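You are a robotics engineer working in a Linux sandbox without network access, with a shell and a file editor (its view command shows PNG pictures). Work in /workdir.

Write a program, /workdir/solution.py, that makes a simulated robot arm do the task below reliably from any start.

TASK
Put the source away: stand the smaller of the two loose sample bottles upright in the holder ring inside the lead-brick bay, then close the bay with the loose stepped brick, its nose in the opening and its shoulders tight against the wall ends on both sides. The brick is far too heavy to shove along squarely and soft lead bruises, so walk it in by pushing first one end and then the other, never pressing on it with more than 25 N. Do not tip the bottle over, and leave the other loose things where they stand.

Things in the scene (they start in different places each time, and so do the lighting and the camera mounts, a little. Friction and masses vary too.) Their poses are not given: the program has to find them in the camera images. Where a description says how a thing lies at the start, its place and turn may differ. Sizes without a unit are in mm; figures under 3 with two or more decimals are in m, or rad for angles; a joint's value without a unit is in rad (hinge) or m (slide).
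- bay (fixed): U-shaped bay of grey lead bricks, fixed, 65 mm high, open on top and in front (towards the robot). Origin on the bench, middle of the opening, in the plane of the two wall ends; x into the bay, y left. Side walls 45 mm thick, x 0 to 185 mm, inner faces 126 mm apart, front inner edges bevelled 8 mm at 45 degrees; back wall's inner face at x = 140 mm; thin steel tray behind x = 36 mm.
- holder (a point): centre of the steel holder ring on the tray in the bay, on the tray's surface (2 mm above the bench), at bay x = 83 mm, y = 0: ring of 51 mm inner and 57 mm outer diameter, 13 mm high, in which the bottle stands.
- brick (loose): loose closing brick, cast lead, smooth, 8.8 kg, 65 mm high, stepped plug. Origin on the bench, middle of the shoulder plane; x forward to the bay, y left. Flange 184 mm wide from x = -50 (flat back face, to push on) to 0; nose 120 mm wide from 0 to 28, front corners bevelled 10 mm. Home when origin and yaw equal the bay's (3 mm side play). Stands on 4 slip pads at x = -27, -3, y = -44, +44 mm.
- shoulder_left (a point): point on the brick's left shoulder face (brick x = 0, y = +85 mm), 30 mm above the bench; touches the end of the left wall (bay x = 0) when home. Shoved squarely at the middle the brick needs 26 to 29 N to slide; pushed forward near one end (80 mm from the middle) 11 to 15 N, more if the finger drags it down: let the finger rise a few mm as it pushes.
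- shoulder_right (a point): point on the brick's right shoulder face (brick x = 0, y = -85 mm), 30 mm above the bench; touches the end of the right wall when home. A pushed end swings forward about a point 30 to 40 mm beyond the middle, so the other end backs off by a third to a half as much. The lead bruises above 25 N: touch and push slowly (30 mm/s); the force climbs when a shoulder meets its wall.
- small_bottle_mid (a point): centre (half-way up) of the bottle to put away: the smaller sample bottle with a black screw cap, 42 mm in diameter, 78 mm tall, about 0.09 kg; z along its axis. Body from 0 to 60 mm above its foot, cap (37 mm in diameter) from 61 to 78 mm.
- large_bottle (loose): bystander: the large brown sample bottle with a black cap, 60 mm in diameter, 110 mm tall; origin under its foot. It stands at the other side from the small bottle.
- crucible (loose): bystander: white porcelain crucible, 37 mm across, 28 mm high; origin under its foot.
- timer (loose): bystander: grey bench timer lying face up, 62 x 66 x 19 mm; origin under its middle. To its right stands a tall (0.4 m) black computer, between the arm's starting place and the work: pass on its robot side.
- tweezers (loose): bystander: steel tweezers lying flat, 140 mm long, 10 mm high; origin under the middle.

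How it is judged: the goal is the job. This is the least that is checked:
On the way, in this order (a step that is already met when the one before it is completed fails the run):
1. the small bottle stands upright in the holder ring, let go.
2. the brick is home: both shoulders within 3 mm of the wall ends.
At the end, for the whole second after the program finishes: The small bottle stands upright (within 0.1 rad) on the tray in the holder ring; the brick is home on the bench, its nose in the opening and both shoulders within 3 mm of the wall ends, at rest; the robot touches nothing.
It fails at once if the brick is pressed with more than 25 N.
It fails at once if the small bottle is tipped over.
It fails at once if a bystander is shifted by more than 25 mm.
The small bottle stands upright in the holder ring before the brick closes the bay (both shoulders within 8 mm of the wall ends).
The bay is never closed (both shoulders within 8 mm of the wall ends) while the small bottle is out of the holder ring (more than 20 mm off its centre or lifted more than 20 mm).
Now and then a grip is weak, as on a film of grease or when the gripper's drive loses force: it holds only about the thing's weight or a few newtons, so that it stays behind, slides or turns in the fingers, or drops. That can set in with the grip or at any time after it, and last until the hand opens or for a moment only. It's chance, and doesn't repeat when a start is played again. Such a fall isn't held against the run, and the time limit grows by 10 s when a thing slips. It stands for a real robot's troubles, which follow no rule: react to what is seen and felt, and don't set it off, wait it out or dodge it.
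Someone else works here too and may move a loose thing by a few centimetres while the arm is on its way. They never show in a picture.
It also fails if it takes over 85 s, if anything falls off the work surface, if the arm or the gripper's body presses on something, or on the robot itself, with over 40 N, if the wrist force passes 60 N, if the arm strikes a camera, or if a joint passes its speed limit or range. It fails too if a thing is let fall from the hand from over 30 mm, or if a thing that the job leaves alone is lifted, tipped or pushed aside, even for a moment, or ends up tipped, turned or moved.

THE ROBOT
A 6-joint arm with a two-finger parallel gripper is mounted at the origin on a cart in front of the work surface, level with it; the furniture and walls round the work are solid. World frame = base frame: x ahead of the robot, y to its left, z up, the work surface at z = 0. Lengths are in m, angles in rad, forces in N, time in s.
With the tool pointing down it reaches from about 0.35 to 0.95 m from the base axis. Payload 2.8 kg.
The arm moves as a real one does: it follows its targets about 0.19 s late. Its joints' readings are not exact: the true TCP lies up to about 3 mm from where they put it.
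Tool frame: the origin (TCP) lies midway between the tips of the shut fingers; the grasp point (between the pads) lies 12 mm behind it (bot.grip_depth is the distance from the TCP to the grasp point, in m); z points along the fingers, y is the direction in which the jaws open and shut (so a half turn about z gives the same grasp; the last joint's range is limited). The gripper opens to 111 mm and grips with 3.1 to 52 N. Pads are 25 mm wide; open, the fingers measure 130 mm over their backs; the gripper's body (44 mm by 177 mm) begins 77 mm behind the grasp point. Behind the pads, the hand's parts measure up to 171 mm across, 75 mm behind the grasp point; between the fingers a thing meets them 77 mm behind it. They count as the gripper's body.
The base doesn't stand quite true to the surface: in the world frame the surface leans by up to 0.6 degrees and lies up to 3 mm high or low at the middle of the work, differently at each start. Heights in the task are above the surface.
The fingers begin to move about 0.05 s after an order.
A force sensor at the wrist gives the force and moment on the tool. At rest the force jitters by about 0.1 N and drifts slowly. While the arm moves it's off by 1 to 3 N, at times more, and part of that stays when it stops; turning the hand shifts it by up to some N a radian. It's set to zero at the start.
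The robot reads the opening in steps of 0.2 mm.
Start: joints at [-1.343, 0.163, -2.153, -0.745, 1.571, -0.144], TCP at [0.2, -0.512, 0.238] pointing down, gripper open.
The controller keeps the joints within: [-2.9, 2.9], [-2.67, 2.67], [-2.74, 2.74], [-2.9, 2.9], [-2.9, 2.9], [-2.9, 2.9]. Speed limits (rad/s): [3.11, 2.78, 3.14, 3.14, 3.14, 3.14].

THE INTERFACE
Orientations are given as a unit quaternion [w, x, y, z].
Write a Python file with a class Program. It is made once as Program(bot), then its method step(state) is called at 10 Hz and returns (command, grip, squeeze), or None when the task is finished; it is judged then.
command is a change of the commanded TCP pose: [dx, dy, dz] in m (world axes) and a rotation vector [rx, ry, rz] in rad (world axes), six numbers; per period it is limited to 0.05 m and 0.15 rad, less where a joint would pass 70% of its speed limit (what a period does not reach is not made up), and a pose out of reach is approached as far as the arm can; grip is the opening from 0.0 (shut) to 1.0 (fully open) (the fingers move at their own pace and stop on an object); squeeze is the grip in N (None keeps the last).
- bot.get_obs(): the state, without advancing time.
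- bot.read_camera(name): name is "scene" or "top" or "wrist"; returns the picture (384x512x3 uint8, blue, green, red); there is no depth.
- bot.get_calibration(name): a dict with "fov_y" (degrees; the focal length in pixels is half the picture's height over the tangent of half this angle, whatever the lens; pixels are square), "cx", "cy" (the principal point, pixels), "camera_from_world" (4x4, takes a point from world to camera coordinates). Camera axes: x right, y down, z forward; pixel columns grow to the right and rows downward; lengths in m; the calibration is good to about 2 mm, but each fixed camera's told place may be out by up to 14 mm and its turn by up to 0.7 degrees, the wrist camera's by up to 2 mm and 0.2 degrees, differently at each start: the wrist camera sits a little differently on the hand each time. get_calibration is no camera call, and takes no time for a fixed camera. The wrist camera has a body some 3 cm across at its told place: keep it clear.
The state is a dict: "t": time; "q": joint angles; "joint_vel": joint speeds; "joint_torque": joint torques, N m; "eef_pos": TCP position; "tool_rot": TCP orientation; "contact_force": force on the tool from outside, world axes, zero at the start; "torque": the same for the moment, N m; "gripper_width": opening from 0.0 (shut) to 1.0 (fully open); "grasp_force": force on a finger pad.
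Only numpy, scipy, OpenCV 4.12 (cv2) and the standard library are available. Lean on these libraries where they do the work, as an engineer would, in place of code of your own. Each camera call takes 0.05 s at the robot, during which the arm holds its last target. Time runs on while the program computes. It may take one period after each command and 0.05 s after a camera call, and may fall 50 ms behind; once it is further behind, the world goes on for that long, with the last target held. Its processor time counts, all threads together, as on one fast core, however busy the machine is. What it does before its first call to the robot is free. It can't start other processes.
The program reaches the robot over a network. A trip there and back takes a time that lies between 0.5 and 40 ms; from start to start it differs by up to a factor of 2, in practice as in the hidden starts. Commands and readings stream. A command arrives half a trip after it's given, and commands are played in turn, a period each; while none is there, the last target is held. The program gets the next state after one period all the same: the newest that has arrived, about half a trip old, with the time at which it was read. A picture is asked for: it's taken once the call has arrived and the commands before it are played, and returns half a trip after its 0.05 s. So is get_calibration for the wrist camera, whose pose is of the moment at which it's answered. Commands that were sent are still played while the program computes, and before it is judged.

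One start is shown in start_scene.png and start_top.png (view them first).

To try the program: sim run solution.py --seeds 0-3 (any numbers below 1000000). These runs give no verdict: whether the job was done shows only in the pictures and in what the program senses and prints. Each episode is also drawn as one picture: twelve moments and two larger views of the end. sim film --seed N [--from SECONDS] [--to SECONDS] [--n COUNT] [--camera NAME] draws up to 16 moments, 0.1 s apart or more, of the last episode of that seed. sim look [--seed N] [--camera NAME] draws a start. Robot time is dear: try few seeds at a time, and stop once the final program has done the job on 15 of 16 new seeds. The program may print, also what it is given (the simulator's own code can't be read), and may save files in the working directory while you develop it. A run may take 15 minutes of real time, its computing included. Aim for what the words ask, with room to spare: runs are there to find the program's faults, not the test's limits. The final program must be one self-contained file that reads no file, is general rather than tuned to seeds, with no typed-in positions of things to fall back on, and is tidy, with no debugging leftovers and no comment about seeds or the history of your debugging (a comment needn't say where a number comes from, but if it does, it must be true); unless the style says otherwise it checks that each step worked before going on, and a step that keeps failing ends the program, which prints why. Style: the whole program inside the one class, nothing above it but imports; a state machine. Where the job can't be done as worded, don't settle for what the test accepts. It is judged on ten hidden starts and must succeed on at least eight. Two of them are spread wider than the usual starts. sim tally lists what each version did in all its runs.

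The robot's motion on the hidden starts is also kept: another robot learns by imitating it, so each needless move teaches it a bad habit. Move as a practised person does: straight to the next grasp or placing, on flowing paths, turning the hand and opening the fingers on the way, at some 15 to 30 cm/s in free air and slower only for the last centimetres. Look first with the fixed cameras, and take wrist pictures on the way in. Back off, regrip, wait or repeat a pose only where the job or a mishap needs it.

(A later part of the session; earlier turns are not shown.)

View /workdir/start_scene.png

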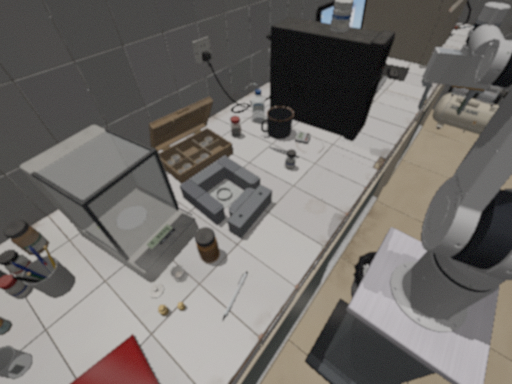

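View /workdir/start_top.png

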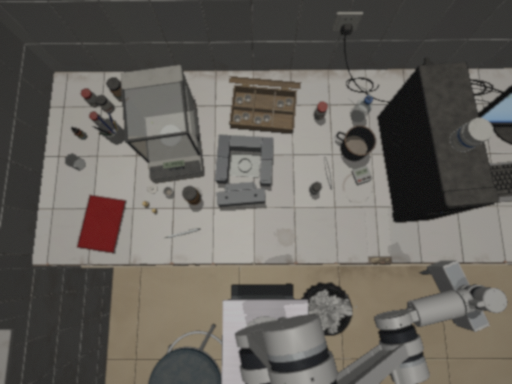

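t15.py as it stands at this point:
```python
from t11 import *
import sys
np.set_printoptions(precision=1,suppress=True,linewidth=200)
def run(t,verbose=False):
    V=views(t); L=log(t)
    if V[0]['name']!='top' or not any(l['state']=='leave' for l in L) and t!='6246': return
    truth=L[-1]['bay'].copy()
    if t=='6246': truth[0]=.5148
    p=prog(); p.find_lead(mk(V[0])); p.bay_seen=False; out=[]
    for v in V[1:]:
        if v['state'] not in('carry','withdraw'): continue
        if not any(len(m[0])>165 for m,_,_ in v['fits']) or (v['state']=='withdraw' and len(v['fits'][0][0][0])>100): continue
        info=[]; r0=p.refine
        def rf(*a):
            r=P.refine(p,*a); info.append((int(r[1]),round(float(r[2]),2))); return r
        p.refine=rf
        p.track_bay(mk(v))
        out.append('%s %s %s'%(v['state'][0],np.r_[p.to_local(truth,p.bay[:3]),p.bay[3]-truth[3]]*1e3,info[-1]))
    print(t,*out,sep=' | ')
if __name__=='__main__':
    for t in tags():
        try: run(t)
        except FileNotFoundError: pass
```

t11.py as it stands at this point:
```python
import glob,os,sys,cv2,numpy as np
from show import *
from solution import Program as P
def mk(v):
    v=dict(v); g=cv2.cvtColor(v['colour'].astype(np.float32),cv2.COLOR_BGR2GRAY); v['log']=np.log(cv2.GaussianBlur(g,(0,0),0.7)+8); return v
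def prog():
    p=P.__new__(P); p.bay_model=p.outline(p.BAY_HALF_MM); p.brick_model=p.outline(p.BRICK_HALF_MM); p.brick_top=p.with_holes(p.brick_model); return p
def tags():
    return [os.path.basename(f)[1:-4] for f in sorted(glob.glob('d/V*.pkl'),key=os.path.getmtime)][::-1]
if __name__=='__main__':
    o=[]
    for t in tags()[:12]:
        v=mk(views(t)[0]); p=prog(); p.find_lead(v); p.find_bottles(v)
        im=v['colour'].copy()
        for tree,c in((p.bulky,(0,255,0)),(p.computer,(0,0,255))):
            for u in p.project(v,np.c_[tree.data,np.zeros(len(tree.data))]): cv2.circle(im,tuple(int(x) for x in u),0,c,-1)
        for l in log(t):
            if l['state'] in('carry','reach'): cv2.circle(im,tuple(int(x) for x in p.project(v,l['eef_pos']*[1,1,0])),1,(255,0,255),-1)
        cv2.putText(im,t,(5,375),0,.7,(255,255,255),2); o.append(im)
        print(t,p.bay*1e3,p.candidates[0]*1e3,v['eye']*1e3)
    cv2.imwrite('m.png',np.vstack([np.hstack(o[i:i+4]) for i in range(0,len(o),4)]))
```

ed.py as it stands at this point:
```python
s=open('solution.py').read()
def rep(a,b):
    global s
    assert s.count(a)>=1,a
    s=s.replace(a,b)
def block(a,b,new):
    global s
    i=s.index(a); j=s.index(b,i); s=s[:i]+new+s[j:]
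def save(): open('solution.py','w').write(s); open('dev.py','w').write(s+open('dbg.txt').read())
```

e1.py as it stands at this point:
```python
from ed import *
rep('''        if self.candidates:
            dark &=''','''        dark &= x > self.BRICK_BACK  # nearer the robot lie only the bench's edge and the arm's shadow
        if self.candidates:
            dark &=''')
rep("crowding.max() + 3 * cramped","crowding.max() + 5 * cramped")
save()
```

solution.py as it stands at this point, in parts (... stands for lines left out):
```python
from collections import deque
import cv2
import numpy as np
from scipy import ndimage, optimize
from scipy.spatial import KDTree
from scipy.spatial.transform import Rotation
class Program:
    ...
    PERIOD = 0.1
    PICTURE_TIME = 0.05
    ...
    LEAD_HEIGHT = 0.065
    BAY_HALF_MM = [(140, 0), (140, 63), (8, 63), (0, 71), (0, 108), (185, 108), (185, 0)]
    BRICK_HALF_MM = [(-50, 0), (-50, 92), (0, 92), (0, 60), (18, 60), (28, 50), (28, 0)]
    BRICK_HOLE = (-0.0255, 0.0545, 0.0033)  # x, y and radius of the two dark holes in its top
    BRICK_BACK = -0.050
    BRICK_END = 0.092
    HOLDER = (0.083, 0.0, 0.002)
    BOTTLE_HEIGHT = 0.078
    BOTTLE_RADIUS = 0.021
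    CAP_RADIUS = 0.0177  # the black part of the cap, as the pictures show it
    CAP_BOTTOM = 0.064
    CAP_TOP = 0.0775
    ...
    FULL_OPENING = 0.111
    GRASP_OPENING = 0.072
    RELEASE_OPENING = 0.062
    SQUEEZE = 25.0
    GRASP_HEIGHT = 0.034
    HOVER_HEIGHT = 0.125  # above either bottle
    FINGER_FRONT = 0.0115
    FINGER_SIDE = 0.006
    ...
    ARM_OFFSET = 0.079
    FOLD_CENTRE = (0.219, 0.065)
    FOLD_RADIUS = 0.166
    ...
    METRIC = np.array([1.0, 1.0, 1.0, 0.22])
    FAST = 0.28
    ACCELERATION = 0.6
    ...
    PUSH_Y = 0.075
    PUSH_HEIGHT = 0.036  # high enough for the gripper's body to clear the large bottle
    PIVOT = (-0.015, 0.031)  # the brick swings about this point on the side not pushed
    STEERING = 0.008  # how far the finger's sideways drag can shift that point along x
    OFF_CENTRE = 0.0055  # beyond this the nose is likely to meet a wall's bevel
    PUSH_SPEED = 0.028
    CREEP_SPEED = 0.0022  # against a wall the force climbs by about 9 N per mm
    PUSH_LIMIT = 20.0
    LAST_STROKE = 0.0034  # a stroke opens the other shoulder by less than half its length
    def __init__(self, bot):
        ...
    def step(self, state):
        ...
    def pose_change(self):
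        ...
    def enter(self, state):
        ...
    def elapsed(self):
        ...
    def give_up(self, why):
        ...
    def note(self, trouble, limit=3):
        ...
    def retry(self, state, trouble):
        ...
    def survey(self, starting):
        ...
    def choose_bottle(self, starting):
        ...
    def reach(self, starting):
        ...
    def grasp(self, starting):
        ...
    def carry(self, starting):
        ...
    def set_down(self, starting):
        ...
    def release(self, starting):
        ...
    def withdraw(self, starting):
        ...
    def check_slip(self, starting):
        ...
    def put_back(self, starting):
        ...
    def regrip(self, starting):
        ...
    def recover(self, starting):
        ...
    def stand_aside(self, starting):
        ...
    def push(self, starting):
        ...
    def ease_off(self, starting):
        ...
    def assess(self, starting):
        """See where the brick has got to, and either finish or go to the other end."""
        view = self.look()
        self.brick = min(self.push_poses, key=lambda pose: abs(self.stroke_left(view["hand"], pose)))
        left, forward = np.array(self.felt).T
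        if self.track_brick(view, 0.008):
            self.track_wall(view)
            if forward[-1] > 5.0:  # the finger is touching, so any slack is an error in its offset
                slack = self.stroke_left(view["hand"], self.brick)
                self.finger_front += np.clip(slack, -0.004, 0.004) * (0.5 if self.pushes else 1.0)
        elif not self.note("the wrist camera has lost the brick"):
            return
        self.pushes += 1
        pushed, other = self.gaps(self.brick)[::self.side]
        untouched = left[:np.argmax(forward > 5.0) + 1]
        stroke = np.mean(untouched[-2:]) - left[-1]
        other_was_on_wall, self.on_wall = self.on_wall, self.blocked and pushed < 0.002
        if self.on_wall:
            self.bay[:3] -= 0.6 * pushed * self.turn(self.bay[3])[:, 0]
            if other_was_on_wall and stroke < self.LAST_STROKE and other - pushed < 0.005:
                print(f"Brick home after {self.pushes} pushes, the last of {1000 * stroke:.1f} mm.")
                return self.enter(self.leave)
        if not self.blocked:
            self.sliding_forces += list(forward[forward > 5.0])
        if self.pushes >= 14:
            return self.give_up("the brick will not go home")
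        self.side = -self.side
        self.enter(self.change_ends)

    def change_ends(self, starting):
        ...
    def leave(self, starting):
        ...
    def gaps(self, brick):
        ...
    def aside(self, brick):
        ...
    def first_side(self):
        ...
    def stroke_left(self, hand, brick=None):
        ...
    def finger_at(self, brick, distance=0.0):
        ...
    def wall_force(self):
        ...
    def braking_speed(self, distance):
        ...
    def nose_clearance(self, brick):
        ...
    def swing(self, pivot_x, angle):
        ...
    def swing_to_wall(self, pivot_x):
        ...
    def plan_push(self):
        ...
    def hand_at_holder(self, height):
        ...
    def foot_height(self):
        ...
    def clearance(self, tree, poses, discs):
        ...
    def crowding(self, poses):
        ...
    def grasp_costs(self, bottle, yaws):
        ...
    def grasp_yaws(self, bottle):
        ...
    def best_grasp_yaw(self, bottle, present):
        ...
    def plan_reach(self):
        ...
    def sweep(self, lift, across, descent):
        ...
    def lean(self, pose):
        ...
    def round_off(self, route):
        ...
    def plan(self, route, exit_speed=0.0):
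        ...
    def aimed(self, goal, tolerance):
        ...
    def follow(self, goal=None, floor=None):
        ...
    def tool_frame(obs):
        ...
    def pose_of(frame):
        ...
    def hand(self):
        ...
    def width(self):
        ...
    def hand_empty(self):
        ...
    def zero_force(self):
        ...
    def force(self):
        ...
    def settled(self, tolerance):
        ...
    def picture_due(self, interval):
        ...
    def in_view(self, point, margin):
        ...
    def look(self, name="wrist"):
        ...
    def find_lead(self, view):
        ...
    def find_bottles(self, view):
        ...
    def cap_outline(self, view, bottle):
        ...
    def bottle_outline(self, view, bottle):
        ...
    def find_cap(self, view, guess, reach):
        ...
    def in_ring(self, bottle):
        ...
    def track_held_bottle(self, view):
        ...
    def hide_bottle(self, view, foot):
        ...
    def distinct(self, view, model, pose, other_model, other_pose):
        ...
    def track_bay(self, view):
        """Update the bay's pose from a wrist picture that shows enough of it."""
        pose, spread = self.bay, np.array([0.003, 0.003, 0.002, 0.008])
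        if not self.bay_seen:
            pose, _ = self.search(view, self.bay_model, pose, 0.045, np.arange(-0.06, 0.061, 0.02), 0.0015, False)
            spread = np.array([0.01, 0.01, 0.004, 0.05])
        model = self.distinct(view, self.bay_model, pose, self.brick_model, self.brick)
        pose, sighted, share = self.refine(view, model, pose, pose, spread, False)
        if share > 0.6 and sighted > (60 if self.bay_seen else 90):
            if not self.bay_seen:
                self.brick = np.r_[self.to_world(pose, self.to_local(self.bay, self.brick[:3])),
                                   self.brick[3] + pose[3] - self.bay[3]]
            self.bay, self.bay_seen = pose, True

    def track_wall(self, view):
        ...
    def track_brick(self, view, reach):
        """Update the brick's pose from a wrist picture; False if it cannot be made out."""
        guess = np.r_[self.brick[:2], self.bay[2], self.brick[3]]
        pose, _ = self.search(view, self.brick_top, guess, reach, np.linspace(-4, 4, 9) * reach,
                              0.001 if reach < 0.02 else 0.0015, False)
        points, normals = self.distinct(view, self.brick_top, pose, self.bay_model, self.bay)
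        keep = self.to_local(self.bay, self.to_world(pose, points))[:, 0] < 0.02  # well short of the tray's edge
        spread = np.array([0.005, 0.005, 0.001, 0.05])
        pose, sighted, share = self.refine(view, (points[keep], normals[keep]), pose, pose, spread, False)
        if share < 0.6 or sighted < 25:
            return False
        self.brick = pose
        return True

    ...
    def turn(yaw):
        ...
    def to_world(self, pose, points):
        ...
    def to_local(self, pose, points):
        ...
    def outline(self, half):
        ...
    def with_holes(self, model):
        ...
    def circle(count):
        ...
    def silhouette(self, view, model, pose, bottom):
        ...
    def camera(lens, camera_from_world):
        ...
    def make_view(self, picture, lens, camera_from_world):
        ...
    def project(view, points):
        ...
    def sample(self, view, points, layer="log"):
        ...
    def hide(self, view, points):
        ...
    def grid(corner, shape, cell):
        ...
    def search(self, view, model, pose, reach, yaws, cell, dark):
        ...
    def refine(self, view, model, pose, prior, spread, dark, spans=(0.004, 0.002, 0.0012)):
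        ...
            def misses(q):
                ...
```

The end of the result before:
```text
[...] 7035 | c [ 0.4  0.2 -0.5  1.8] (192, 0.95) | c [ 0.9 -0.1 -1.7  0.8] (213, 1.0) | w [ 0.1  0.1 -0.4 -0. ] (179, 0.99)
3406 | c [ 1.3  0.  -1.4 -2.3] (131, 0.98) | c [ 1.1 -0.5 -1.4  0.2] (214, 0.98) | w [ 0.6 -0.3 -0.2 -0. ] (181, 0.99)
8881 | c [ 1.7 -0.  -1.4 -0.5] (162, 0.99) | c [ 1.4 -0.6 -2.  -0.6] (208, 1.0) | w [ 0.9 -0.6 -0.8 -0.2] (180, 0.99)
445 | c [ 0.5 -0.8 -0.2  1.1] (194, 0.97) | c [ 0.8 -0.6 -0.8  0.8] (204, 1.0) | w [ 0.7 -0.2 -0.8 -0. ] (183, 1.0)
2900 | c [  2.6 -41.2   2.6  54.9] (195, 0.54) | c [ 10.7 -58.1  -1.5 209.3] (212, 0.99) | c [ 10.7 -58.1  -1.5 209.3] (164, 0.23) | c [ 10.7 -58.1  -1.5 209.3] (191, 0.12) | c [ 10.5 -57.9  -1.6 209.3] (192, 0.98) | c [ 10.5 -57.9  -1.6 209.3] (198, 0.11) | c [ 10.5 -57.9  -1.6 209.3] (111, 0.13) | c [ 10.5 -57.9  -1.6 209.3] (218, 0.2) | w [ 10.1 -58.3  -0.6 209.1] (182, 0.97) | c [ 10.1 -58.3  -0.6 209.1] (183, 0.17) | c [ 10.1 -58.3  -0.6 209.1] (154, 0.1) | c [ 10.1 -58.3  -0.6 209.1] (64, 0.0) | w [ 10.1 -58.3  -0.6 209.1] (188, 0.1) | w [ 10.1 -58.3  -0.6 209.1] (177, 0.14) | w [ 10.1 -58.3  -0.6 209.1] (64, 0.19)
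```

```bash
cd /workdir && cat > t16.py <<'E'
import t15,t11,sys
from t11 import *
K,SE,DARK,SPZ=int(sys.argv[1]),float(sys.argv[2]),int(sys.argv[3]),float(sys.argv[4])
def track_bay(self, view):
    if K: view={**view,'log':cv2.morphologyEx(view['log'],cv2.MORPH_CLOSE,cv2.getStructuringElement(cv2.MORPH_ELLIPSE,(K,K)))}
    pose, spread = self.bay, np.array([0.003, 0.003, 0.002, 0.008])
    pts,nr=self.bay_model
    dark=np.sum((self.to_local(pose, view["eye"]) - pts) * nr, axis=1)<0 if DARK else False
    if not self.bay_seen:
        pose, _ = self.search(view, self.bay_model, pose, 0.045, np.arange(-0.06, 0.061, 0.02), 0.0015, dark)
        spread = np.array([0.01, 0.01, SPZ, 0.05])
    elif SE:
        pose, _ = self.search(view, self.bay_model, pose, SE, np.arange(-0.02, 0.021, 0.01), 0.001, dark)
    model = self.distinct(view, self.bay_model, pose, self.brick_model, self.brick)
    pose, sighted, share = self.refine(view, model, pose, pose, spread, False)
    if share > 0.6 and sighted > (60 if self.bay_seen else 90):
        if not self.bay_seen:
            self.brick = np.r_[self.to_world(pose, self.to_local(self.bay, self.brick[:3])), self.brick[3] + pose[3] - self.bay[3]]
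        self.bay, self.bay_seen = pose, True
P.track_bay=track_bay
for t in tags():
    if t=='2900': continue
    try: t15.run(t)
    except FileNotFoundError: pass
E
for a in "9 0 0 .004" "0 .01 0 .004" "9 .01 0 .004" "9 .01 1 .004"; do echo == $a; python3 t16.py $a; done
```

```text
== 9 0 0 .004
6246 | c [ 1.  -0.7  0.8 11.8] (199, 0.79) | c [ 0.6 -0.2 -1.1  5.3] (197, 0.9) | w [ 0.3  0.1 -0.2  4.5] (176, 0.9)
3596 | c [ 0.5 -0.3 -3.6  4. ] (104, 0.92) | c [ 0.7 -1.2 -2.4  0.3] (212, 0.77) | c [ 0.9 -0.9 -1.7 -0. ] (191, 0.88) | w [ 0.5 -0.7 -0.6  0.5] (180, 0.87)
3046 | c [ 1.  -0.2 -0.5  0.2] (128, 0.95) | c [ 0.  -0.1 -1.1 -0.1] (212, 0.89) | c [-0.2  0.1 -0.   0.7] (186, 0.97) | w [-0.3  0.1 -0.4  0.8] (183, 0.96)
7384 | c [ 3.1 -1.8 -3.  -7.5] (142, 0.8) | c [ 1.3 -0.8 -2.8 -1.5] (210, 0.89) | c [ 0.6  0.4 -2.9  0. ] (189, 0.94) | w [ 0.5  0.3 -0.3  0.7] (183, 0.91)
3556 | c [ 3.  -0.7 -0.6 -1.2] (122, 0.68) | c [ 1.6 -0.8 -2.4 -4. ] (203, 0.87) | w [ 0.8  0.3 -0.   0.9] (182, 0.98)
5070 | c [ 0.9  0.2  0.6 -1.6] (162, 0.81) | c [ 1.1 -0.1 -1.3 -0.3] (198, 0.96) | w [ 0.6 -0.2 -0.6  0.3] (180, 0.92)
4226 | c [ 0.2  0.1  0.1 -1.8] (180, 0.98) | c [ 0.8  0.1 -1.  -0.5] (207, 0.86) | w [ 0.7 -0.2 -0.6  0.8] (182, 0.87)
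3642 | c [ 1.6 -0.4 -2.3 -1.1] (178, 0.78) | c [ 1.1 -0.6 -4.5 -0.8] (204, 0.88) | w [-0.9 -0.  -0.2  0. ] (187, 0.87)
3502 | c [ 0.7 -0.2 -0.4 -2. ] (145, 0.99) | c [ 0.5 -0.2 -0.8 -0.2] (206, 0.89) | w [ 0.5 -0.2 -0.5  0.1] (182, 0.88)
30 | c [ 1.5  0.2  1.3 -4.2] (166, 0.92) | c [ 0.9 -0.4  0.1 -1.4] (206, 0.93) | w [ 0.1 -0.4 -0.1 -1.2] (180, 0.94)
1539 | c [-0.6  0.7  2.1  1.5] (178, 0.69) | c [ 0.1 -1.5 -2.1  0.2] (215, 0.74) | c [-0.1 -0.3 -2.3 -0.3] (190, 0.77) | w [-0.4 -0.7 -0.  -0.4] (179, 0.74)
1803 | c [ 0.8  0.3  0.2 -2.7] (140, 0.98) | c [ 1.   0.1 -0.6 -1.4] (213, 0.99) | w [ 0.7 -0.2 -0.4  0.3] (183, 0.97)
7035 | c [ 0.5  0.2 -0.4  2.5] (162, 0.88) | c [ 1.  -0.1 -1.6  1.1] (213, 0.97) | w [ 0.2  0.  -0.3  0.3] (179, 0.98)
3406 | c [ 1.9 -0.2 -1.  -1.8] (132, 0.86) | c [ 1.3 -0.5 -1.3  0.1] (214, 0.88) | w [ 0.7 -0.3 -0.1 -0.1] (181, 0.86)
8881 | c [ 1.8 -0.1 -1.2 -0.2] (162, 0.9) | c [ 1.5 -0.6 -1.9 -0.6] (208, 0.95) | w [ 1.  -0.6 -0.8 -0.3] (180, 0.94)
445 | c [ 0.8 -1.   0.   1.9] (177, 0.85) | c [ 0.9 -0.6 -0.7  0.9] (204, 0.88) | w [ 0.8 -0.3 -0.7  0.4] (183, 0.88)
== 0 .01 0 .004
6246 | c [  3.5   1.7   2.4 -10.4] (169, 0.91) | c [ 0.5 -0.  -1.2  4.3] (197, 0.99) | w [ 0.2  0.2 -0.3  4. ] (176, 0.98)
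3596 | c [-0.7 -4.7  1.9 -1.6] (144, 0.85) | c [ 0.8 -1.1 -2.5 -0.3] (212, 0.98) | c [ 0.9 -0.8 -1.8 -0.2] (191, 0.99) | w [ 0.6 -0.7 -0.6  0. ] (180, 0.99)
3046 | c [ 0.3 -0.2 -0.7  1.1] (128, 0.98) | c [-0.1 -0.1 -1.2  0.3] (212, 1.0) | c [-0.2  0.1 -0.1  0.4] (186, 0.99) | w [-0.3  0.4 -0.5 -1.9] (183, 0.99)
7384 | c [ 1.3 -3.4 -4.6  0.7] (142, 0.86) | c [ 1.2 -0.9 -2.9 -0.6] (210, 1.0) | c [ 0.4  0.4 -2.9 -0.2] (189, 1.0) | w [ 0.3  0.3 -0.4 -0. ] (182, 0.99)
3556 | c [  0.3   2.3  -0.5 -28. ] (101, 0.79) | c [ 1.1 -0.7 -2.4 -4.7] (203, 0.97) | w [ 0.6  0.3 -0.1  0.7] (182, 0.99)
5070 | c [ 0.7  0.1  0.4 -1. ] (162, 0.98) | c [ 1.  -0.1 -1.4 -0.4] (198, 0.99) | w [ 0.5 -0.  -0.7 -1.3] (179, 0.97)
4226 | c [ 0.2  0.  -0.  -1.6] (180, 0.98) | c [ 0.8  0.1 -1.1 -0.7] (207, 0.97) | w [ 0.7 -0.1 -0.7 -0.1] (182, 0.98)
3642 | c [ 1.8 -1.4 -4.5 -3.9] (177, 0.79) | c [ 0.8 -0.5 -4.6 -1.4] (204, 0.95) | w [-1.2 -0.  -0.3 -0.3] (187, 0.89)
3502 | c [ 0.  -0.5 -0.7  0.3] (146, 1.0) | c [ 0.2 -0.3 -1.   0.1] (205, 1.0) | w [ 0.2 -0.2 -0.6  0. ] (182, 1.0)
30 | c [ 1.4  0.2  1.2 -4.4] (166, 0.98) | c [ 1.  -0.4  0.  -0.8] (205, 0.98) | w [ 0.3 -0.5 -0.2  0.2] (180, 0.99)
1539 | c [-0.7  0.9  2.3  1.1] (179, 0.63) | c [-0.1 -1.1 -2.2 -1.7] (215, 0.9) | c [ 0.  -0.2 -2.6 -0.4] (189, 0.97) | w [-0.2 -0.5 -0.4 -0.1] (179, 0.96)
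1803 | c [ 0.4  0.1 -0.1 -0.9] (140, 0.99) | c [ 0.9  0.  -0.7 -0.9] (213, 1.0) | w [ 0.6 -0.2 -0.5 -0.1] (182, 1.0)
7035 | c [ 0.4  0.2 -0.5  1.8] (192, 0.95) | c [ 0.9 -0.  -1.8 -0.1] (213, 0.98) | w [ 0.1  0.1 -0.4 -0.3] (179, 0.99)
3406 | c [ 1.3  0.  -1.4 -2.3] (131, 0.98) | c [ 1.1 -0.5 -1.4  0.2] (214, 0.98) | w [ 0.6 -0.3 -0.2  0. ] (181, 0.99)
8881 | c [ 1.7 -0.  -1.4 -0.5] (162, 0.99) | c [ 1.4 -0.5 -2.  -1.6] (208, 1.0) | w [ 0.8 -0.6 -0.8 -0.4] (180, 0.99)
445 | c [ 0.5 -0.8 -0.2  1.1] (194, 0.97) | c [ 0.8 -0.6 -0.8  0.9] (204, 1.0) | w [ 0.7 -0.2 -0.8 -0.1] (183, 1.0)
== 9 .01 0 .004
6246 | c [ 1.  -0.7  0.8 11.8] (199, 0.79) | c [ 0.6 -0.  -1.2  3.9] (197, 0.9) | w [ 0.3  0.1 -0.2  4.5] (176, 0.9)
3596 | c [ 0.5 -0.3 -3.6  4. ] (104, 0.92) | c [ 0.7 -1.2 -2.4  0.4] (212, 0.76) | c [ 0.9 -0.9 -1.8  0.2] (191, 0.88) | w [ 0.4 -0.7 -0.6  0.3] (180, 0.87)
3046 | c [ 1.  -0.2 -0.5  0.2] (128, 0.95) | c [-0.  -0.2 -1.1  0.1] (212, 0.91) | c [-0.2  0.  -0.   1.1] (186, 0.97) | w [-0.3  0.  -0.4  1. ] (183, 0.96)
7384 | c [ 3.1 -1.8 -3.  -7.5] (142, 0.8) | c [ 1.3 -0.7 -2.8 -1.7] (210, 0.9) | c [ 0.6  0.3 -2.9  0.1] (189, 0.94) | w [ 0.5  0.3 -0.3  0.7] (183, 0.91)
3556 | c [ 3.  -0.7 -0.6 -1.2] (122, 0.68) | c [ 1.5 -0.8 -2.4 -3.9] (203, 0.87) | w [ 0.8  0.3 -0.   0.8] (182, 0.97)
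5070 | c [ 0.9  0.2  0.6 -1.6] (162, 0.81) | c [ 1.1 -0.1 -1.3 -0.3] (198, 0.96) | w [ 0.6 -0.2 -0.6  0.3] (180, 0.92)
4226 | c [ 0.2  0.1  0.1 -1.8] (180, 0.98) | c [ 0.8  0.1 -1.  -0.6] (207, 0.86) | w [ 0.7 -0.2 -0.6  0.4] (182, 0.87)
3642 | c [ 1.6 -0.4 -2.3 -1.1] (178, 0.78) | c [ 1.1 -0.6 -4.5 -0.9] (204, 0.88) | w [-0.9 -0.1 -0.2  0.3] (187, 0.86)
3502 | c [ 0.7 -0.2 -0.4 -2. ] (145, 0.99) | c [ 0.4 -0.2 -0.8 -0.1] (206, 0.89) | w [ 0.5 -0.2 -0.5 -0. ] (182, 0.88)
30 | c [ 1.5  0.2  1.3 -4.2] (166, 0.92) | c [ 0.9 -0.4  0.1 -1.4] (206, 0.91) | w [ 0.1 -0.4 -0.1 -1.2] (180, 0.94)
1539 | c [-0.6  0.7  2.1  1.5] (178, 0.69) | c [ 0.1 -1.4 -2.2  0.1] (215, 0.74) | c [-0.1 -0.3 -2.3 -0.3] (190, 0.76) | w [-0.4 -0.9 -0.   1.5] (179, 0.75)
1803 | c [ 0.8  0.3  0.2 -2.7] (140, 0.98) | c [ 1.   0.1 -0.6 -1.4] (213, 0.99) | w [ 0.7 -0.2 -0.4  0.3] (183, 0.97)
7035 | c [ 0.5  0.2 -0.4  2.5] (162, 0.88) | c [ 1.  -0.1 -1.6  1.3] (213, 0.97) | w [ 0.2  0.2 -0.3 -0.9] (179, 0.94)
3406 | c [ 1.9 -0.2 -1.  -1.8] (132, 0.86) | c [ 1.3 -0.5 -1.3  0.1] (214, 0.87) | w [ 0.7 -0.3 -0.1 -0. ] (181, 0.86)
8881 | c [ 1.8 -0.1 -1.2 -0.2] (162, 0.9) | c [ 1.5 -0.4 -1.9 -2.4] (208, 0.92) | w [ 1.  -0.6 -0.8 -0.7] (180, 0.95)
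445 | c [ 0.8 -1.   0.   1.9] (177, 0.85) | c [ 0.9 -0.6 -0.7  0.5] (204, 0.88) | w [ 0.7 -0.3 -0.7  0.5] (183, 0.88)
== 9 .01 1 .004
6246 | c [  3.8   2.7   3.4 -16.4] (170, 0.8) | c [ 0.5  0.1 -1.1  2.9] (197, 0.9) | w [ 0.3  0.3 -0.2  2.8] (176, 0.89)
3596 | c [ 0.5 -0.3 -3.6  4. ] (104, 0.92) | c [ 0.7 -1.2 -2.4  0.4] (212, 0.76) | c [ 0.9 -0.9 -1.8  0.2] (191, 0.88) | w [ 0.5 -0.7 -0.6  0.4] (180, 0.87)
3046 | c [ 1.  -0.2 -0.5  0.2] (128, 0.95) | c [-0.  -0.2 -1.1  0.1] (212, 0.91) | c [-0.2  0.  -0.   1.1] (186, 0.97) | w [-0.4 -0.2 -0.4  3.1] (183, 0.93)
7384 | c [ 3.1 -1.8 -3.  -7.5] (142, 0.8) | c [ 1.3 -0.7 -2.8 -1.7] (210, 0.9) | c [ 0.6  0.3 -2.9  0.1] (189, 0.94) | w [ 0.5  0.3 -0.3  0.7] (183, 0.91)
3556 | c [ 3.  -0.7 -0.6 -1.2] (122, 0.68) | c [ 1.5 -0.8 -2.4 -3.9] (203, 0.87) | w [ 0.8  0.3 -0.   0.8] (182, 0.97)
5070 | c [ 0.9  0.2  0.6 -1.6] (162, 0.81) | c [ 1.1 -0.1 -1.3 -0.4] (198, 0.96) | w [ 0.6 -0.2 -0.6  0.2] (180, 0.92)
4226 | c [ 0.2  0.1  0.1 -1.8] (180, 0.98) | c [ 0.8  0.  -1.  -0.4] (207, 0.86) | w [ 0.7 -0.2 -0.6  0.3] (182, 0.88)
3642 | c [ 1.6 -0.4 -2.3 -1.1] (178, 0.78) | c [ 1.1 -0.6 -4.5 -0.9] (204, 0.88) | w [-0.9 -0.1 -0.2  0.3] (187, 0.86)
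3502 | c [ 0.7 -0.2 -0.4 -2. ] (145, 0.99) | c [ 0.4 -0.2 -0.8 -0.1] (206, 0.89) | w [ 0.5 -0.2 -0.5 -0. ] (182, 0.88)
30 | c [ 1.6  0.2  1.3 -4.2] (166, 0.9) | c [ 0.9 -0.5  0.1  0.1] (205, 0.89) | w [ 0.1 -0.7 -0.1  2.1] (180, 0.94)
1539 | c [ 0.7 -3.5 -3.6  1.6] (179, 0.8) | c [ 0.1 -1.3 -2.7 -0.4] (215, 0.84) | c [-0.1 -0.3 -2.4 -0.4] (190, 0.77) | w [-0.4 -0.6 -0.  -0.4] (179, 0.75)
1803 | c [ 0.8  0.3  0.2 -2.3] (140, 0.98) | c [ 1.   0.1 -0.6 -1.2] (213, 0.99) | w [ 0.7 -0.2 -0.4  0.3] (183, 0.97)
7035 | c [ 0.5  0.2 -0.4  2.5] (162, 0.88) | c [ 1.  -0.  -1.6  0.1] (213, 0.97) | w [ 0.2  0.1 -0.3  0.1] (179, 0.98)
3406 | c [ 1.9 -0.2 -1.  -1.8] (132, 0.86) | c [ 1.3 -0.5 -1.3  0.1] (214, 0.87) | w [ 0.7 -0.3 -0.1 -0. ] (181, 0.86)
8881 | c [ 1.7 -0.1 -1.2 -0.3] (160, 0.89) | c [-9.6 -0.6 -1.8 -1.4] (197, 0.7) | w [-7.9 -0.4 -0.7 -1.8] (172, 0.63)
445 | c [ 0.8 -1.   0.   1.9] (177, 0.85) | c [ 0.9 -0.6 -0.7  0.9] (204, 0.88) | w [ 0.7 -0.3 -0.7  0.6] (183, 0.88)
```

```bash
cd /workdir && cat > e1.py <<'E'
from ed import *
block('''        """Update the bay's pose from a wrist picture that''','        if share > 0.6 and sighted > (60','''        """Update the bay's pose from a wrist picture that shows enough of it.

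        Each picture is searched afresh, since an earlier fit may have caught on a joint of the tiles."""
        if self.bay_seen:
            found, _ = self.search(view, self.bay_model, self.bay, 0.01, np.arange(-0.02, 0.021, 0.01), 0.001, False)
            starts, spread = (self.bay, found), np.array([0.003, 0.003, 0.002, 0.008])
        else:
            found, _ = self.search(view, self.bay_model, self.bay, 0.045, np.arange(-0.06, 0.061, 0.02), 0.0015, False)
            starts, spread = (found,), np.array([0.01, 0.01, 0.004, 0.05])
        model = self.distinct(view, self.bay_model, found, self.brick_model, self.brick)
        pose, sighted, share = max((self.refine(view, model, start, start, spread, False) for start in starts),
                                   key=lambda fit: fit[2])
''')
rep("np.linspace(-4, 4, 9) * reach","np.linspace(-6, 6, 13) * reach")
rep('''        if not self.blocked:
            self.sliding_forces += list(forward[forward > 5.0])
''','''        if not self.blocked:
            self.sliding_forces += list(forward[forward > 5.0])
        elif min(pushed, self.nose_clearance(self.brick)) > 0.0025 and not self.note("something blocks the brick"):
            return
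''')
save()
E
python3 e1.py; python3 t15.py | grep -v ^2900; awk 'length>120' solution.py; sim run dev.py --seeds 206-207
```

```text
6246 | c [  3.5   1.7   2.4 -10.4] (169, 0.91) | c [ 0.5 -0.  -1.2  4.3] (197, 0.99) | w [ 0.2  0.2 -0.2  4. ] (176, 0.98)
3596 | c [-0.7 -4.7  1.9 -1.6] (144, 0.85) | c [ 0.8 -1.1 -2.5 -0.3] (212, 0.98) | c [ 0.9 -0.8 -1.9 -0.2] (191, 0.99) | w [ 0.6 -0.7 -0.6 -0. ] (180, 0.99)
3046 | c [ 0.3 -0.2 -0.7  1.1] (128, 0.98) | c [-0.1 -0.1 -1.2  0.3] (212, 1.0) | c [-0.2  0.1 -0.1  0.4] (186, 0.99) | w [-0.3  0.2 -0.5 -0. ] (183, 0.99)
7384 | c [ 1.3 -3.4 -4.6  0.7] (142, 0.86) | c [ 1.2 -0.9 -2.9 -0.3] (210, 1.0) | c [ 0.4  0.4 -2.9 -0.1] (189, 1.0) | w [ 0.3  0.3 -0.3 -0. ] (182, 0.99)
3556 | c [  0.3   2.3  -0.5 -28. ] (101, 0.79) | c [ 1.1 -0.7 -2.4 -4.7] (203, 0.97) | w [ 0.6  0.3 -0.1  0.7] (182, 0.99)
5070 | c [ 0.7  0.1  0.4 -1. ] (162, 0.98) | c [ 1.  -0.1 -1.4 -0.4] (198, 0.99) | w [ 0.5 -0.2 -0.7 -0. ] (179, 0.97)
4226 | c [ 0.2  0.  -0.  -1.6] (180, 0.98) | c [ 0.7  0.  -1.1 -0.6] (207, 0.97) | w [ 0.7 -0.1 -0.7 -0. ] (182, 0.98)
3642 | c [ 1.8 -1.4 -4.5 -3.9] (177, 0.79) | c [ 0.8 -0.5 -4.6 -1.4] (204, 0.95) | w [-1.1 -0.  -0.3 -0. ] (187, 0.89)
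3502 | c [ 0.  -0.5 -0.7  0.3] (146, 1.0) | c [ 0.2 -0.3 -1.   0. ] (205, 1.0) | w [ 0.2 -0.2 -0.6  0. ] (182, 0.99)
30 | c [ 1.4  0.2  1.2 -4.4] (166, 0.98) | c [ 1.1 -0.5  0.  -0.6] (205, 0.98) | w [ 0.3 -0.5 -0.2 -0. ] (180, 0.99)
1539 | c [-0.7  0.9  2.3  1.1] (179, 0.63) | c [-0.1 -1.1 -2.2 -1.7] (215, 0.9) | c [ 0.  -0.2 -2.6 -0.4] (189, 0.97) | w [-0.2 -0.5 -0.4 -0.1] (179, 0.96)
1803 | c [ 0.4  0.1 -0.1 -0.9] (140, 0.99) | c [ 0.9  0.1 -0.7 -1.2] (213, 1.0) | w [ 0.6 -0.2 -0.5  0. ] (182, 1.0)
7035 | c [ 0.4  0.2 -0.5  1.8] (192, 0.95) | c [ 0.9 -0.1 -1.7  0.8] (213, 0.98) | w [ 0.1  0.1 -0.4 -0. ] (179, 0.99)
3406 | c [ 1.3  0.  -1.4 -2.3] (131, 0.98) | c [ 1.1 -0.5 -1.4  0.2] (214, 0.98) | w [ 0.6 -0.3 -0.2 -0. ] (181, 0.99)
8881 | c [ 1.7 -0.  -1.4 -0.5] (162, 0.99) | c [ 1.4 -0.6 -2.  -0.6] (208, 1.0) | w [ 0.9 -0.6 -0.8 -0.2] (180, 0.99)
445 | c [ 0.5 -0.8 -0.2  1.1] (194, 0.97) | c [ 0.8 -0.6 -0.8  0.8] (204, 1.0) | w [ 0.7 -0.2 -0.8 -0. ] (183, 1.0)
seed 206: ran (45.42 s, 0.53 s of it while the program computed)
  peaks (forces smoothed over 0.04 s; joint_speed as a share of its limit): {'wrist_N': 17.56, 'joint_speed': 0.24}; upsets: ['small_bottle was moved 22 mm at 3.7 s']
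  printed:
    tag 8762
    Brick home after 9 pushes, the last of 1.8 mm.
    (0.08, reach) (5.28, grasp) (5.68, carry) (8.67, set_down) (9.57, release) (9.87, withdraw, [0.5, -1.0, 2.1]) (12.19, push, [40.3, 17.0], -7.7) (14.07, change_ends, [25.9, 24.0], -6.2, F12.5, , n8.1) (16.74, change_ends, [35.0, 1.5], -6.0, F15.1, , n14.3) (19.62, change_ends, [14.5, 13.5], -4.4, F10.4, , n1.7) (26.3, change_ends, [20.8, -0.3], -4.1, F17.9, B, n7.4) (29.18, change_ends, [1.4, 9.1], -1.4, F11.5, , n0.2) (32.56, change_ends, [5.1, -0.2], -1.3, F17.8, B, n3.4) (36.53, change_ends, [-0.3, 3.6], -0.5, F16.6, B, n1.9) (39.81, change_ends, [-0.0, -0.1], -0.7, F18.2, B, n3.7) (43.69, leave, [-0.3, 0.6], -0.2, F16.8, B, n3.3) (44.09, None)
seed 207: ran (37.07 s, 0.6 s of it while the program computed)
  peaks (forces smoothed over 0.04 s; joint_speed as a share of its limit): {'wrist_N': 17.95, 'joint_speed': 0.27}; upsets: ['small_bottle was moved 16 mm at 3.1 s']
  printed:
    tag 6246
    Brick home after 7 pushes, the last of 2.7 mm.
    (0.08, reach) (4.99, grasp) (5.39, carry) (8.53, set_down) (9.41, release) (9.71, withdraw, [0.2, -0.4, 2.7]) (11.97, push, [22.8, 37.1], -1.5) (14.04, change_ends, [0.4, 48.9], 2.0, F17.0, , n17.1) (17.81, change_ends, [23.5, 1.9], -0.9, F10.9, , n6.5) (20.68, change_ends, [1.7, 15.0], -0.3, F10.1, , n2.1) (24.75, change_ends, [2.8, 0.5], -0.4, F16.5, B, n3.0) (28.22, change_ends, [-0.1, 5.3], -0.4, F16.4, B, n1.7) (32.18, change_ends, [0.4, -0.1], 0.1, F16.8, B, n2.8) (35.35, leave, [0.1, 2.3], -0.2, F16.2, B, n3.5) (35.75, None)
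seed 206 drawn, picture: /workdir/pics/film_131_206.png
seed 207 drawn, picture: /workdir/pics/film_131_207.png
2 run
```

```bash
cd /workdir && sim run solution.py --seeds 400-407
```

```text
seed 400: ran (38.46 s, 0.49 s of it while the program computed)
  peaks (forces smoothed over 0.04 s; joint_speed as a share of its limit): {'wrist_N': 17.98, 'joint_speed': 0.23}
  printed:
    Brick home after 8 pushes, the last of 1.4 mm.
seed 401: ran (36.28 s, 0.49 s of it while the program computed)
  peaks (forces smoothed over 0.04 s; joint_speed as a share of its limit): {'wrist_N': 18.41, 'joint_speed': 0.29}; upsets: ['small_bottle was moved 19 mm at 3.3 s']
  printed:
    Brick home after 7 pushes, the last of 2.9 mm.
seed 402: ran (45.32 s, 0.45 s of it while the program computed)
  peaks (forces smoothed over 0.04 s; joint_speed as a share of its limit): {'wrist_N': 20.97, 'joint_speed': 0.24}; upsets: ['small_bottle was moved 20 mm at 1.2 s']
  printed:
    Brick home after 10 pushes, the last of 3.2 mm.
seed 403: ran (38.1 s, 0.55 s of it while the program computed)
  peaks (forces smoothed over 0.04 s; joint_speed as a share of its limit): {'wrist_N': 17.49, 'joint_speed': 0.28}; upsets: ['small_bottle was moved 28 mm at 3.2 s']
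  printed:
    Brick home after 8 pushes, the last of 2.6 mm.
seed 404: ran (40.75 s, 0.68 s of it while the program computed)
  peaks (forces smoothed over 0.04 s; joint_speed as a share of its limit): {'wrist_N': 16.66, 'joint_speed': 0.3}; upsets: ['small_bottle was moved 27 mm at 1.9 s']
  printed:
    Brick home after 8 pushes, the last of 1.8 mm.
seed 405: ran (41.87 s, 0.39 s of it while the program computed)
  peaks (forces smoothed over 0.04 s; joint_speed as a share of its limit): {'wrist_N': 18.72, 'joint_speed': 0.28}
  printed:
    Brick home after 8 pushes, the last of 1.7 mm.
seed 406: ran (36.13 s, 0.33 s of it while the program computed)
  peaks (forces smoothed over 0.04 s; joint_speed as a share of its limit): {'wrist_N': 18.47, 'joint_speed': 0.24}
  printed:
    Brick home after 7 pushes, the last of 2.5 mm.
seed 407: ran (39.24 s, 0.51 s of it while the program computed)
  peaks (forces smoothed over 0.04 s; joint_speed as a share of its limit): {'wrist_N': 16.78, 'joint_speed': 0.23}
  printed:
    Brick home after 7 pushes, the last of 2.9 mm.
seed 400 drawn, picture: /workdir/pics/film_139_400.png
seed 401 drawn, picture: /workdir/pics/film_139_401.png
seed 402 drawn, picture: /workdir/pics/film_139_402.png
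seed 403 drawn, picture: /workdir/pics/film_139_403.png
seed 404 drawn, picture: /workdir/pics/film_139_404.png
seed 405 drawn, picture: /workdir/pics/film_139_405.png
seed 406 drawn, picture: /workdir/pics/film_139_406.png
seed 407 drawn, picture: /workdir/pics/film_139_407.png
8 run
```

```bash
cd /workdir && sim run solution.py --seeds 408-415; python3 - <<'E'
import cv2,glob,numpy as np
o=[]
for s in range(400,416):
    im=cv2.imread(glob.glob(f'pics/film_*_{s}.png')[0])[675:]
    t=np.hstack([cv2.resize(im[:,:600],(300,225),interpolation=cv2.INTER_AREA),im[110:335,700:1100]])
    cv2.putText(t,str(s),(5,220),0,.7,(0,0,255),2); o.append(t)
o+=[o[0]*0]*2
cv2.imwrite('m.png',np.vstack([np.hstack(o[i:i+3]) for i in range(0,18,3)]))
E
```

View /workdir/m.png

```text
seed 408: ran (39.93 s, 0.38 s of it while the program computed)
  peaks (forces smoothed over 0.04 s; joint_speed as a share of its limit): {'wrist_N': 19.45, 'joint_speed': 0.25}; upsets: ['small_bottle was moved 26 mm at 1.3 s']
  printed:
    Brick home after 8 pushes, the last of 1.9 mm.
seed 409: ran (44.37 s, 0.35 s of it while the program computed)
  peaks (forces smoothed over 0.04 s; joint_speed as a share of its limit): {'wrist_N': 17.32, 'joint_speed': 0.35}
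  printed:
    Brick home after 9 pushes, the last of 2.1 mm.
seed 410: ran (40.29 s, 0.3 s of it while the program computed)
  peaks (forces smoothed over 0.04 s; joint_speed as a share of its limit): {'wrist_N': 17.08, 'joint_speed': 0.29}
  printed:
    Brick home after 7 pushes, the last of 3.2 mm.
seed 411: ran (43.78 s, 0.25 s of it while the program computed)
  peaks (forces smoothed over 0.04 s; joint_speed as a share of its limit): {'wrist_N': 17.14, 'joint_speed': 0.35}; upsets: ['small_bottle was moved 29 mm at 3.1 s']
  printed:
    Brick home after 8 pushes, the last of 1.5 mm.
seed 412: ran (43.7 s, 0.36 s of it while the program computed)
  peaks (forces smoothed over 0.04 s; joint_speed as a share of its limit): {'wrist_N': 18.53, 'joint_speed': 0.27}
  printed:
    Brick home after 9 pushes, the last of 2.3 mm.
seed 413: ran (44.63 s, 0.28 s of it while the program computed)
  peaks (forces smoothed over 0.04 s; joint_speed as a share of its limit): {'wrist_N': 17.73, 'joint_speed': 0.26}; upsets: ['small_bottle was moved 29 mm at 1.9 s']
  printed:
    4.7 s: the bottle is slipping
    Brick home after 8 pushes, the last of 2.6 mm.
seed 414: ran (36.43 s, 0.44 s of it while the program computed)
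  peaks (forces smoothed over 0.04 s; joint_speed as a share of its limit): {'wrist_N': 18.59, 'joint_speed': 0.25}
  printed:
    Brick home after 7 pushes, the last of 3.3 mm.
seed 415: ran (39.08 s, 0.38 s of it while the program computed)
  peaks (forces smoothed over 0.04 s; joint_speed as a share of its limit): {'wrist_N': 17.84, 'joint_speed': 0.26}
  printed:
    Brick home after 7 pushes, the last of 2.2 mm.
seed 408 drawn, picture: /workdir/pics/film_147_408.png
seed 409 drawn, picture: /workdir/pics/film_147_409.png
seed 410 drawn, picture: /workdir/pics/film_147_410.png
seed 411 drawn, picture: /workdir/pics/film_147_411.png
seed 412 drawn, picture: /workdir/pics/film_147_412.png
seed 413 drawn, picture: /workdir/pics/film_147_413.png
seed 414 drawn, picture: /workdir/pics/film_147_414.png
seed 415 drawn, picture: /workdir/pics/film_147_415.png
8 run
```

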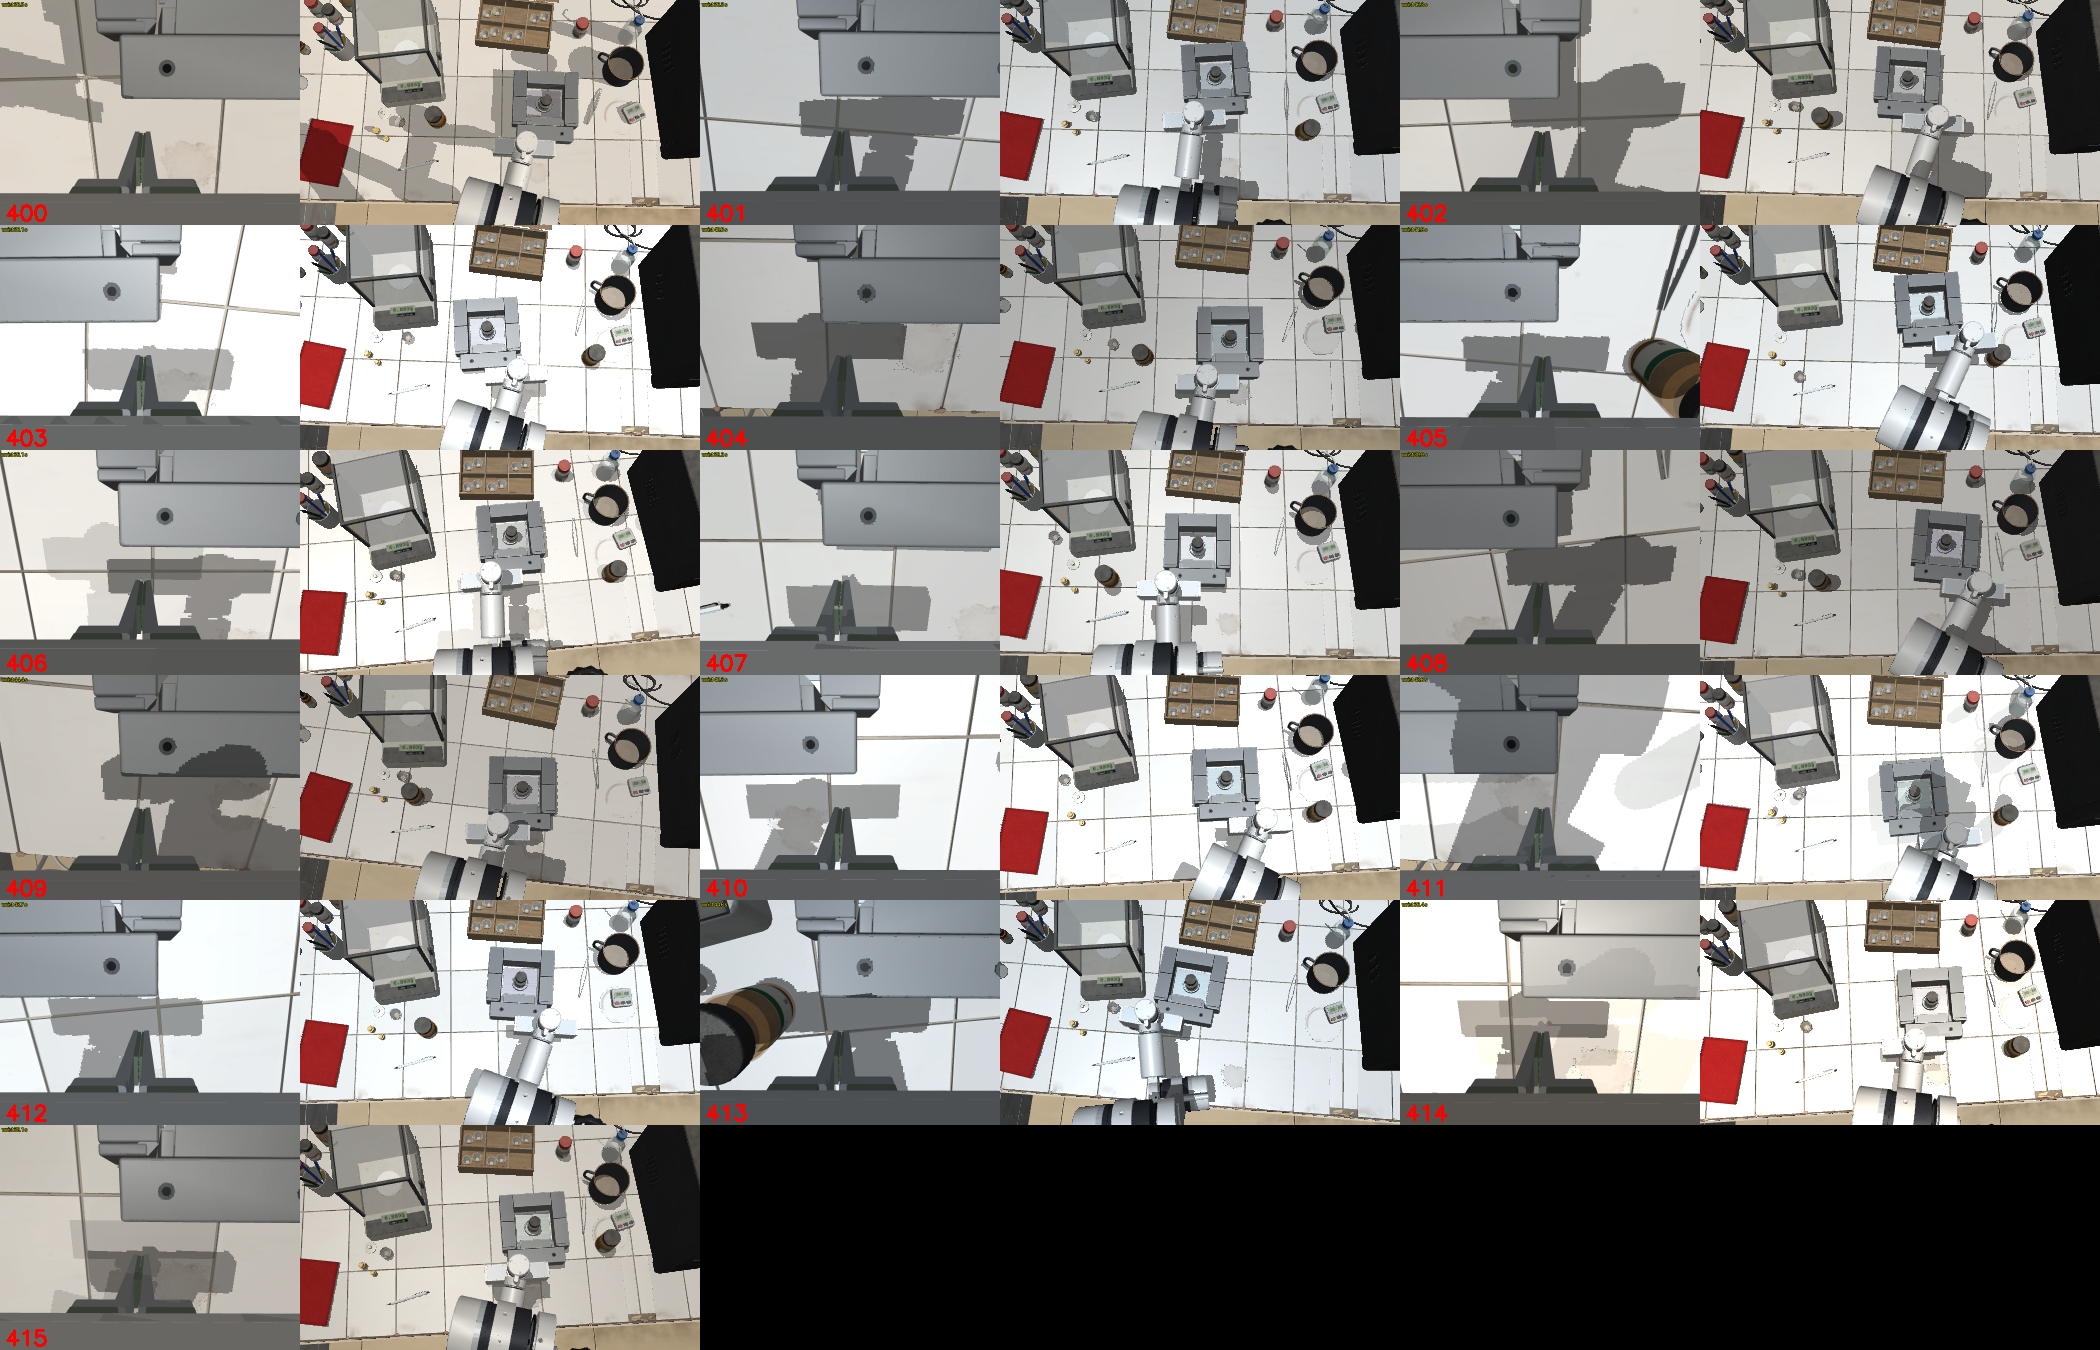

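```bash
cd /workdir && sim tally | tail -6; grep -n -i "seed\|debug\|open(" solution.py; awk 'length>120' solution.py | wc -l; python3 -m pyflakes solution.py 2>&1 | head -3; grep -n "^[^ ]" solution.py
```

```text
version 15, short.py: 1 runs, on seeds 107; peak wrist force 1 N, highest fall 0 mm, largest shift of a thing to be left alone 0 mm
version 16, dev.py: 4 runs, on seeds 106-107,206-207; peak wrist force 55 N, highest fall 0 mm, largest shift of a thing to be left alone 0 mm
version 17, solution.py: 8 runs, on seeds 200-207; peak wrist force 55 N, highest fall 0 mm, largest shift of a thing to be left alone 0 mm
version 18, probe2.py: 60 runs, on seeds 300-359; peak wrist force 0 N, highest fall 0 mm, largest shift of a thing to be left alone 0 mm
version 19, dev.py: 2 runs, on seeds 206-207; peak wrist force 18 N, highest fall 0 mm, largest shift of a thing to be left alone 0 mm
version 20, solution.py as it stands: 16 runs, on seeds 400-415; peak wrist force 21 N, highest fall 0 mm, largest shift of a thing to be left alone 0 mm
0
1:from collections import deque
3:import cv2
4:import numpy as np
5:from scipy import ndimage, optimize
6:from scipy.spatial import KDTree
7:from scipy.spatial.transform import Rotation
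10:class Program:
```

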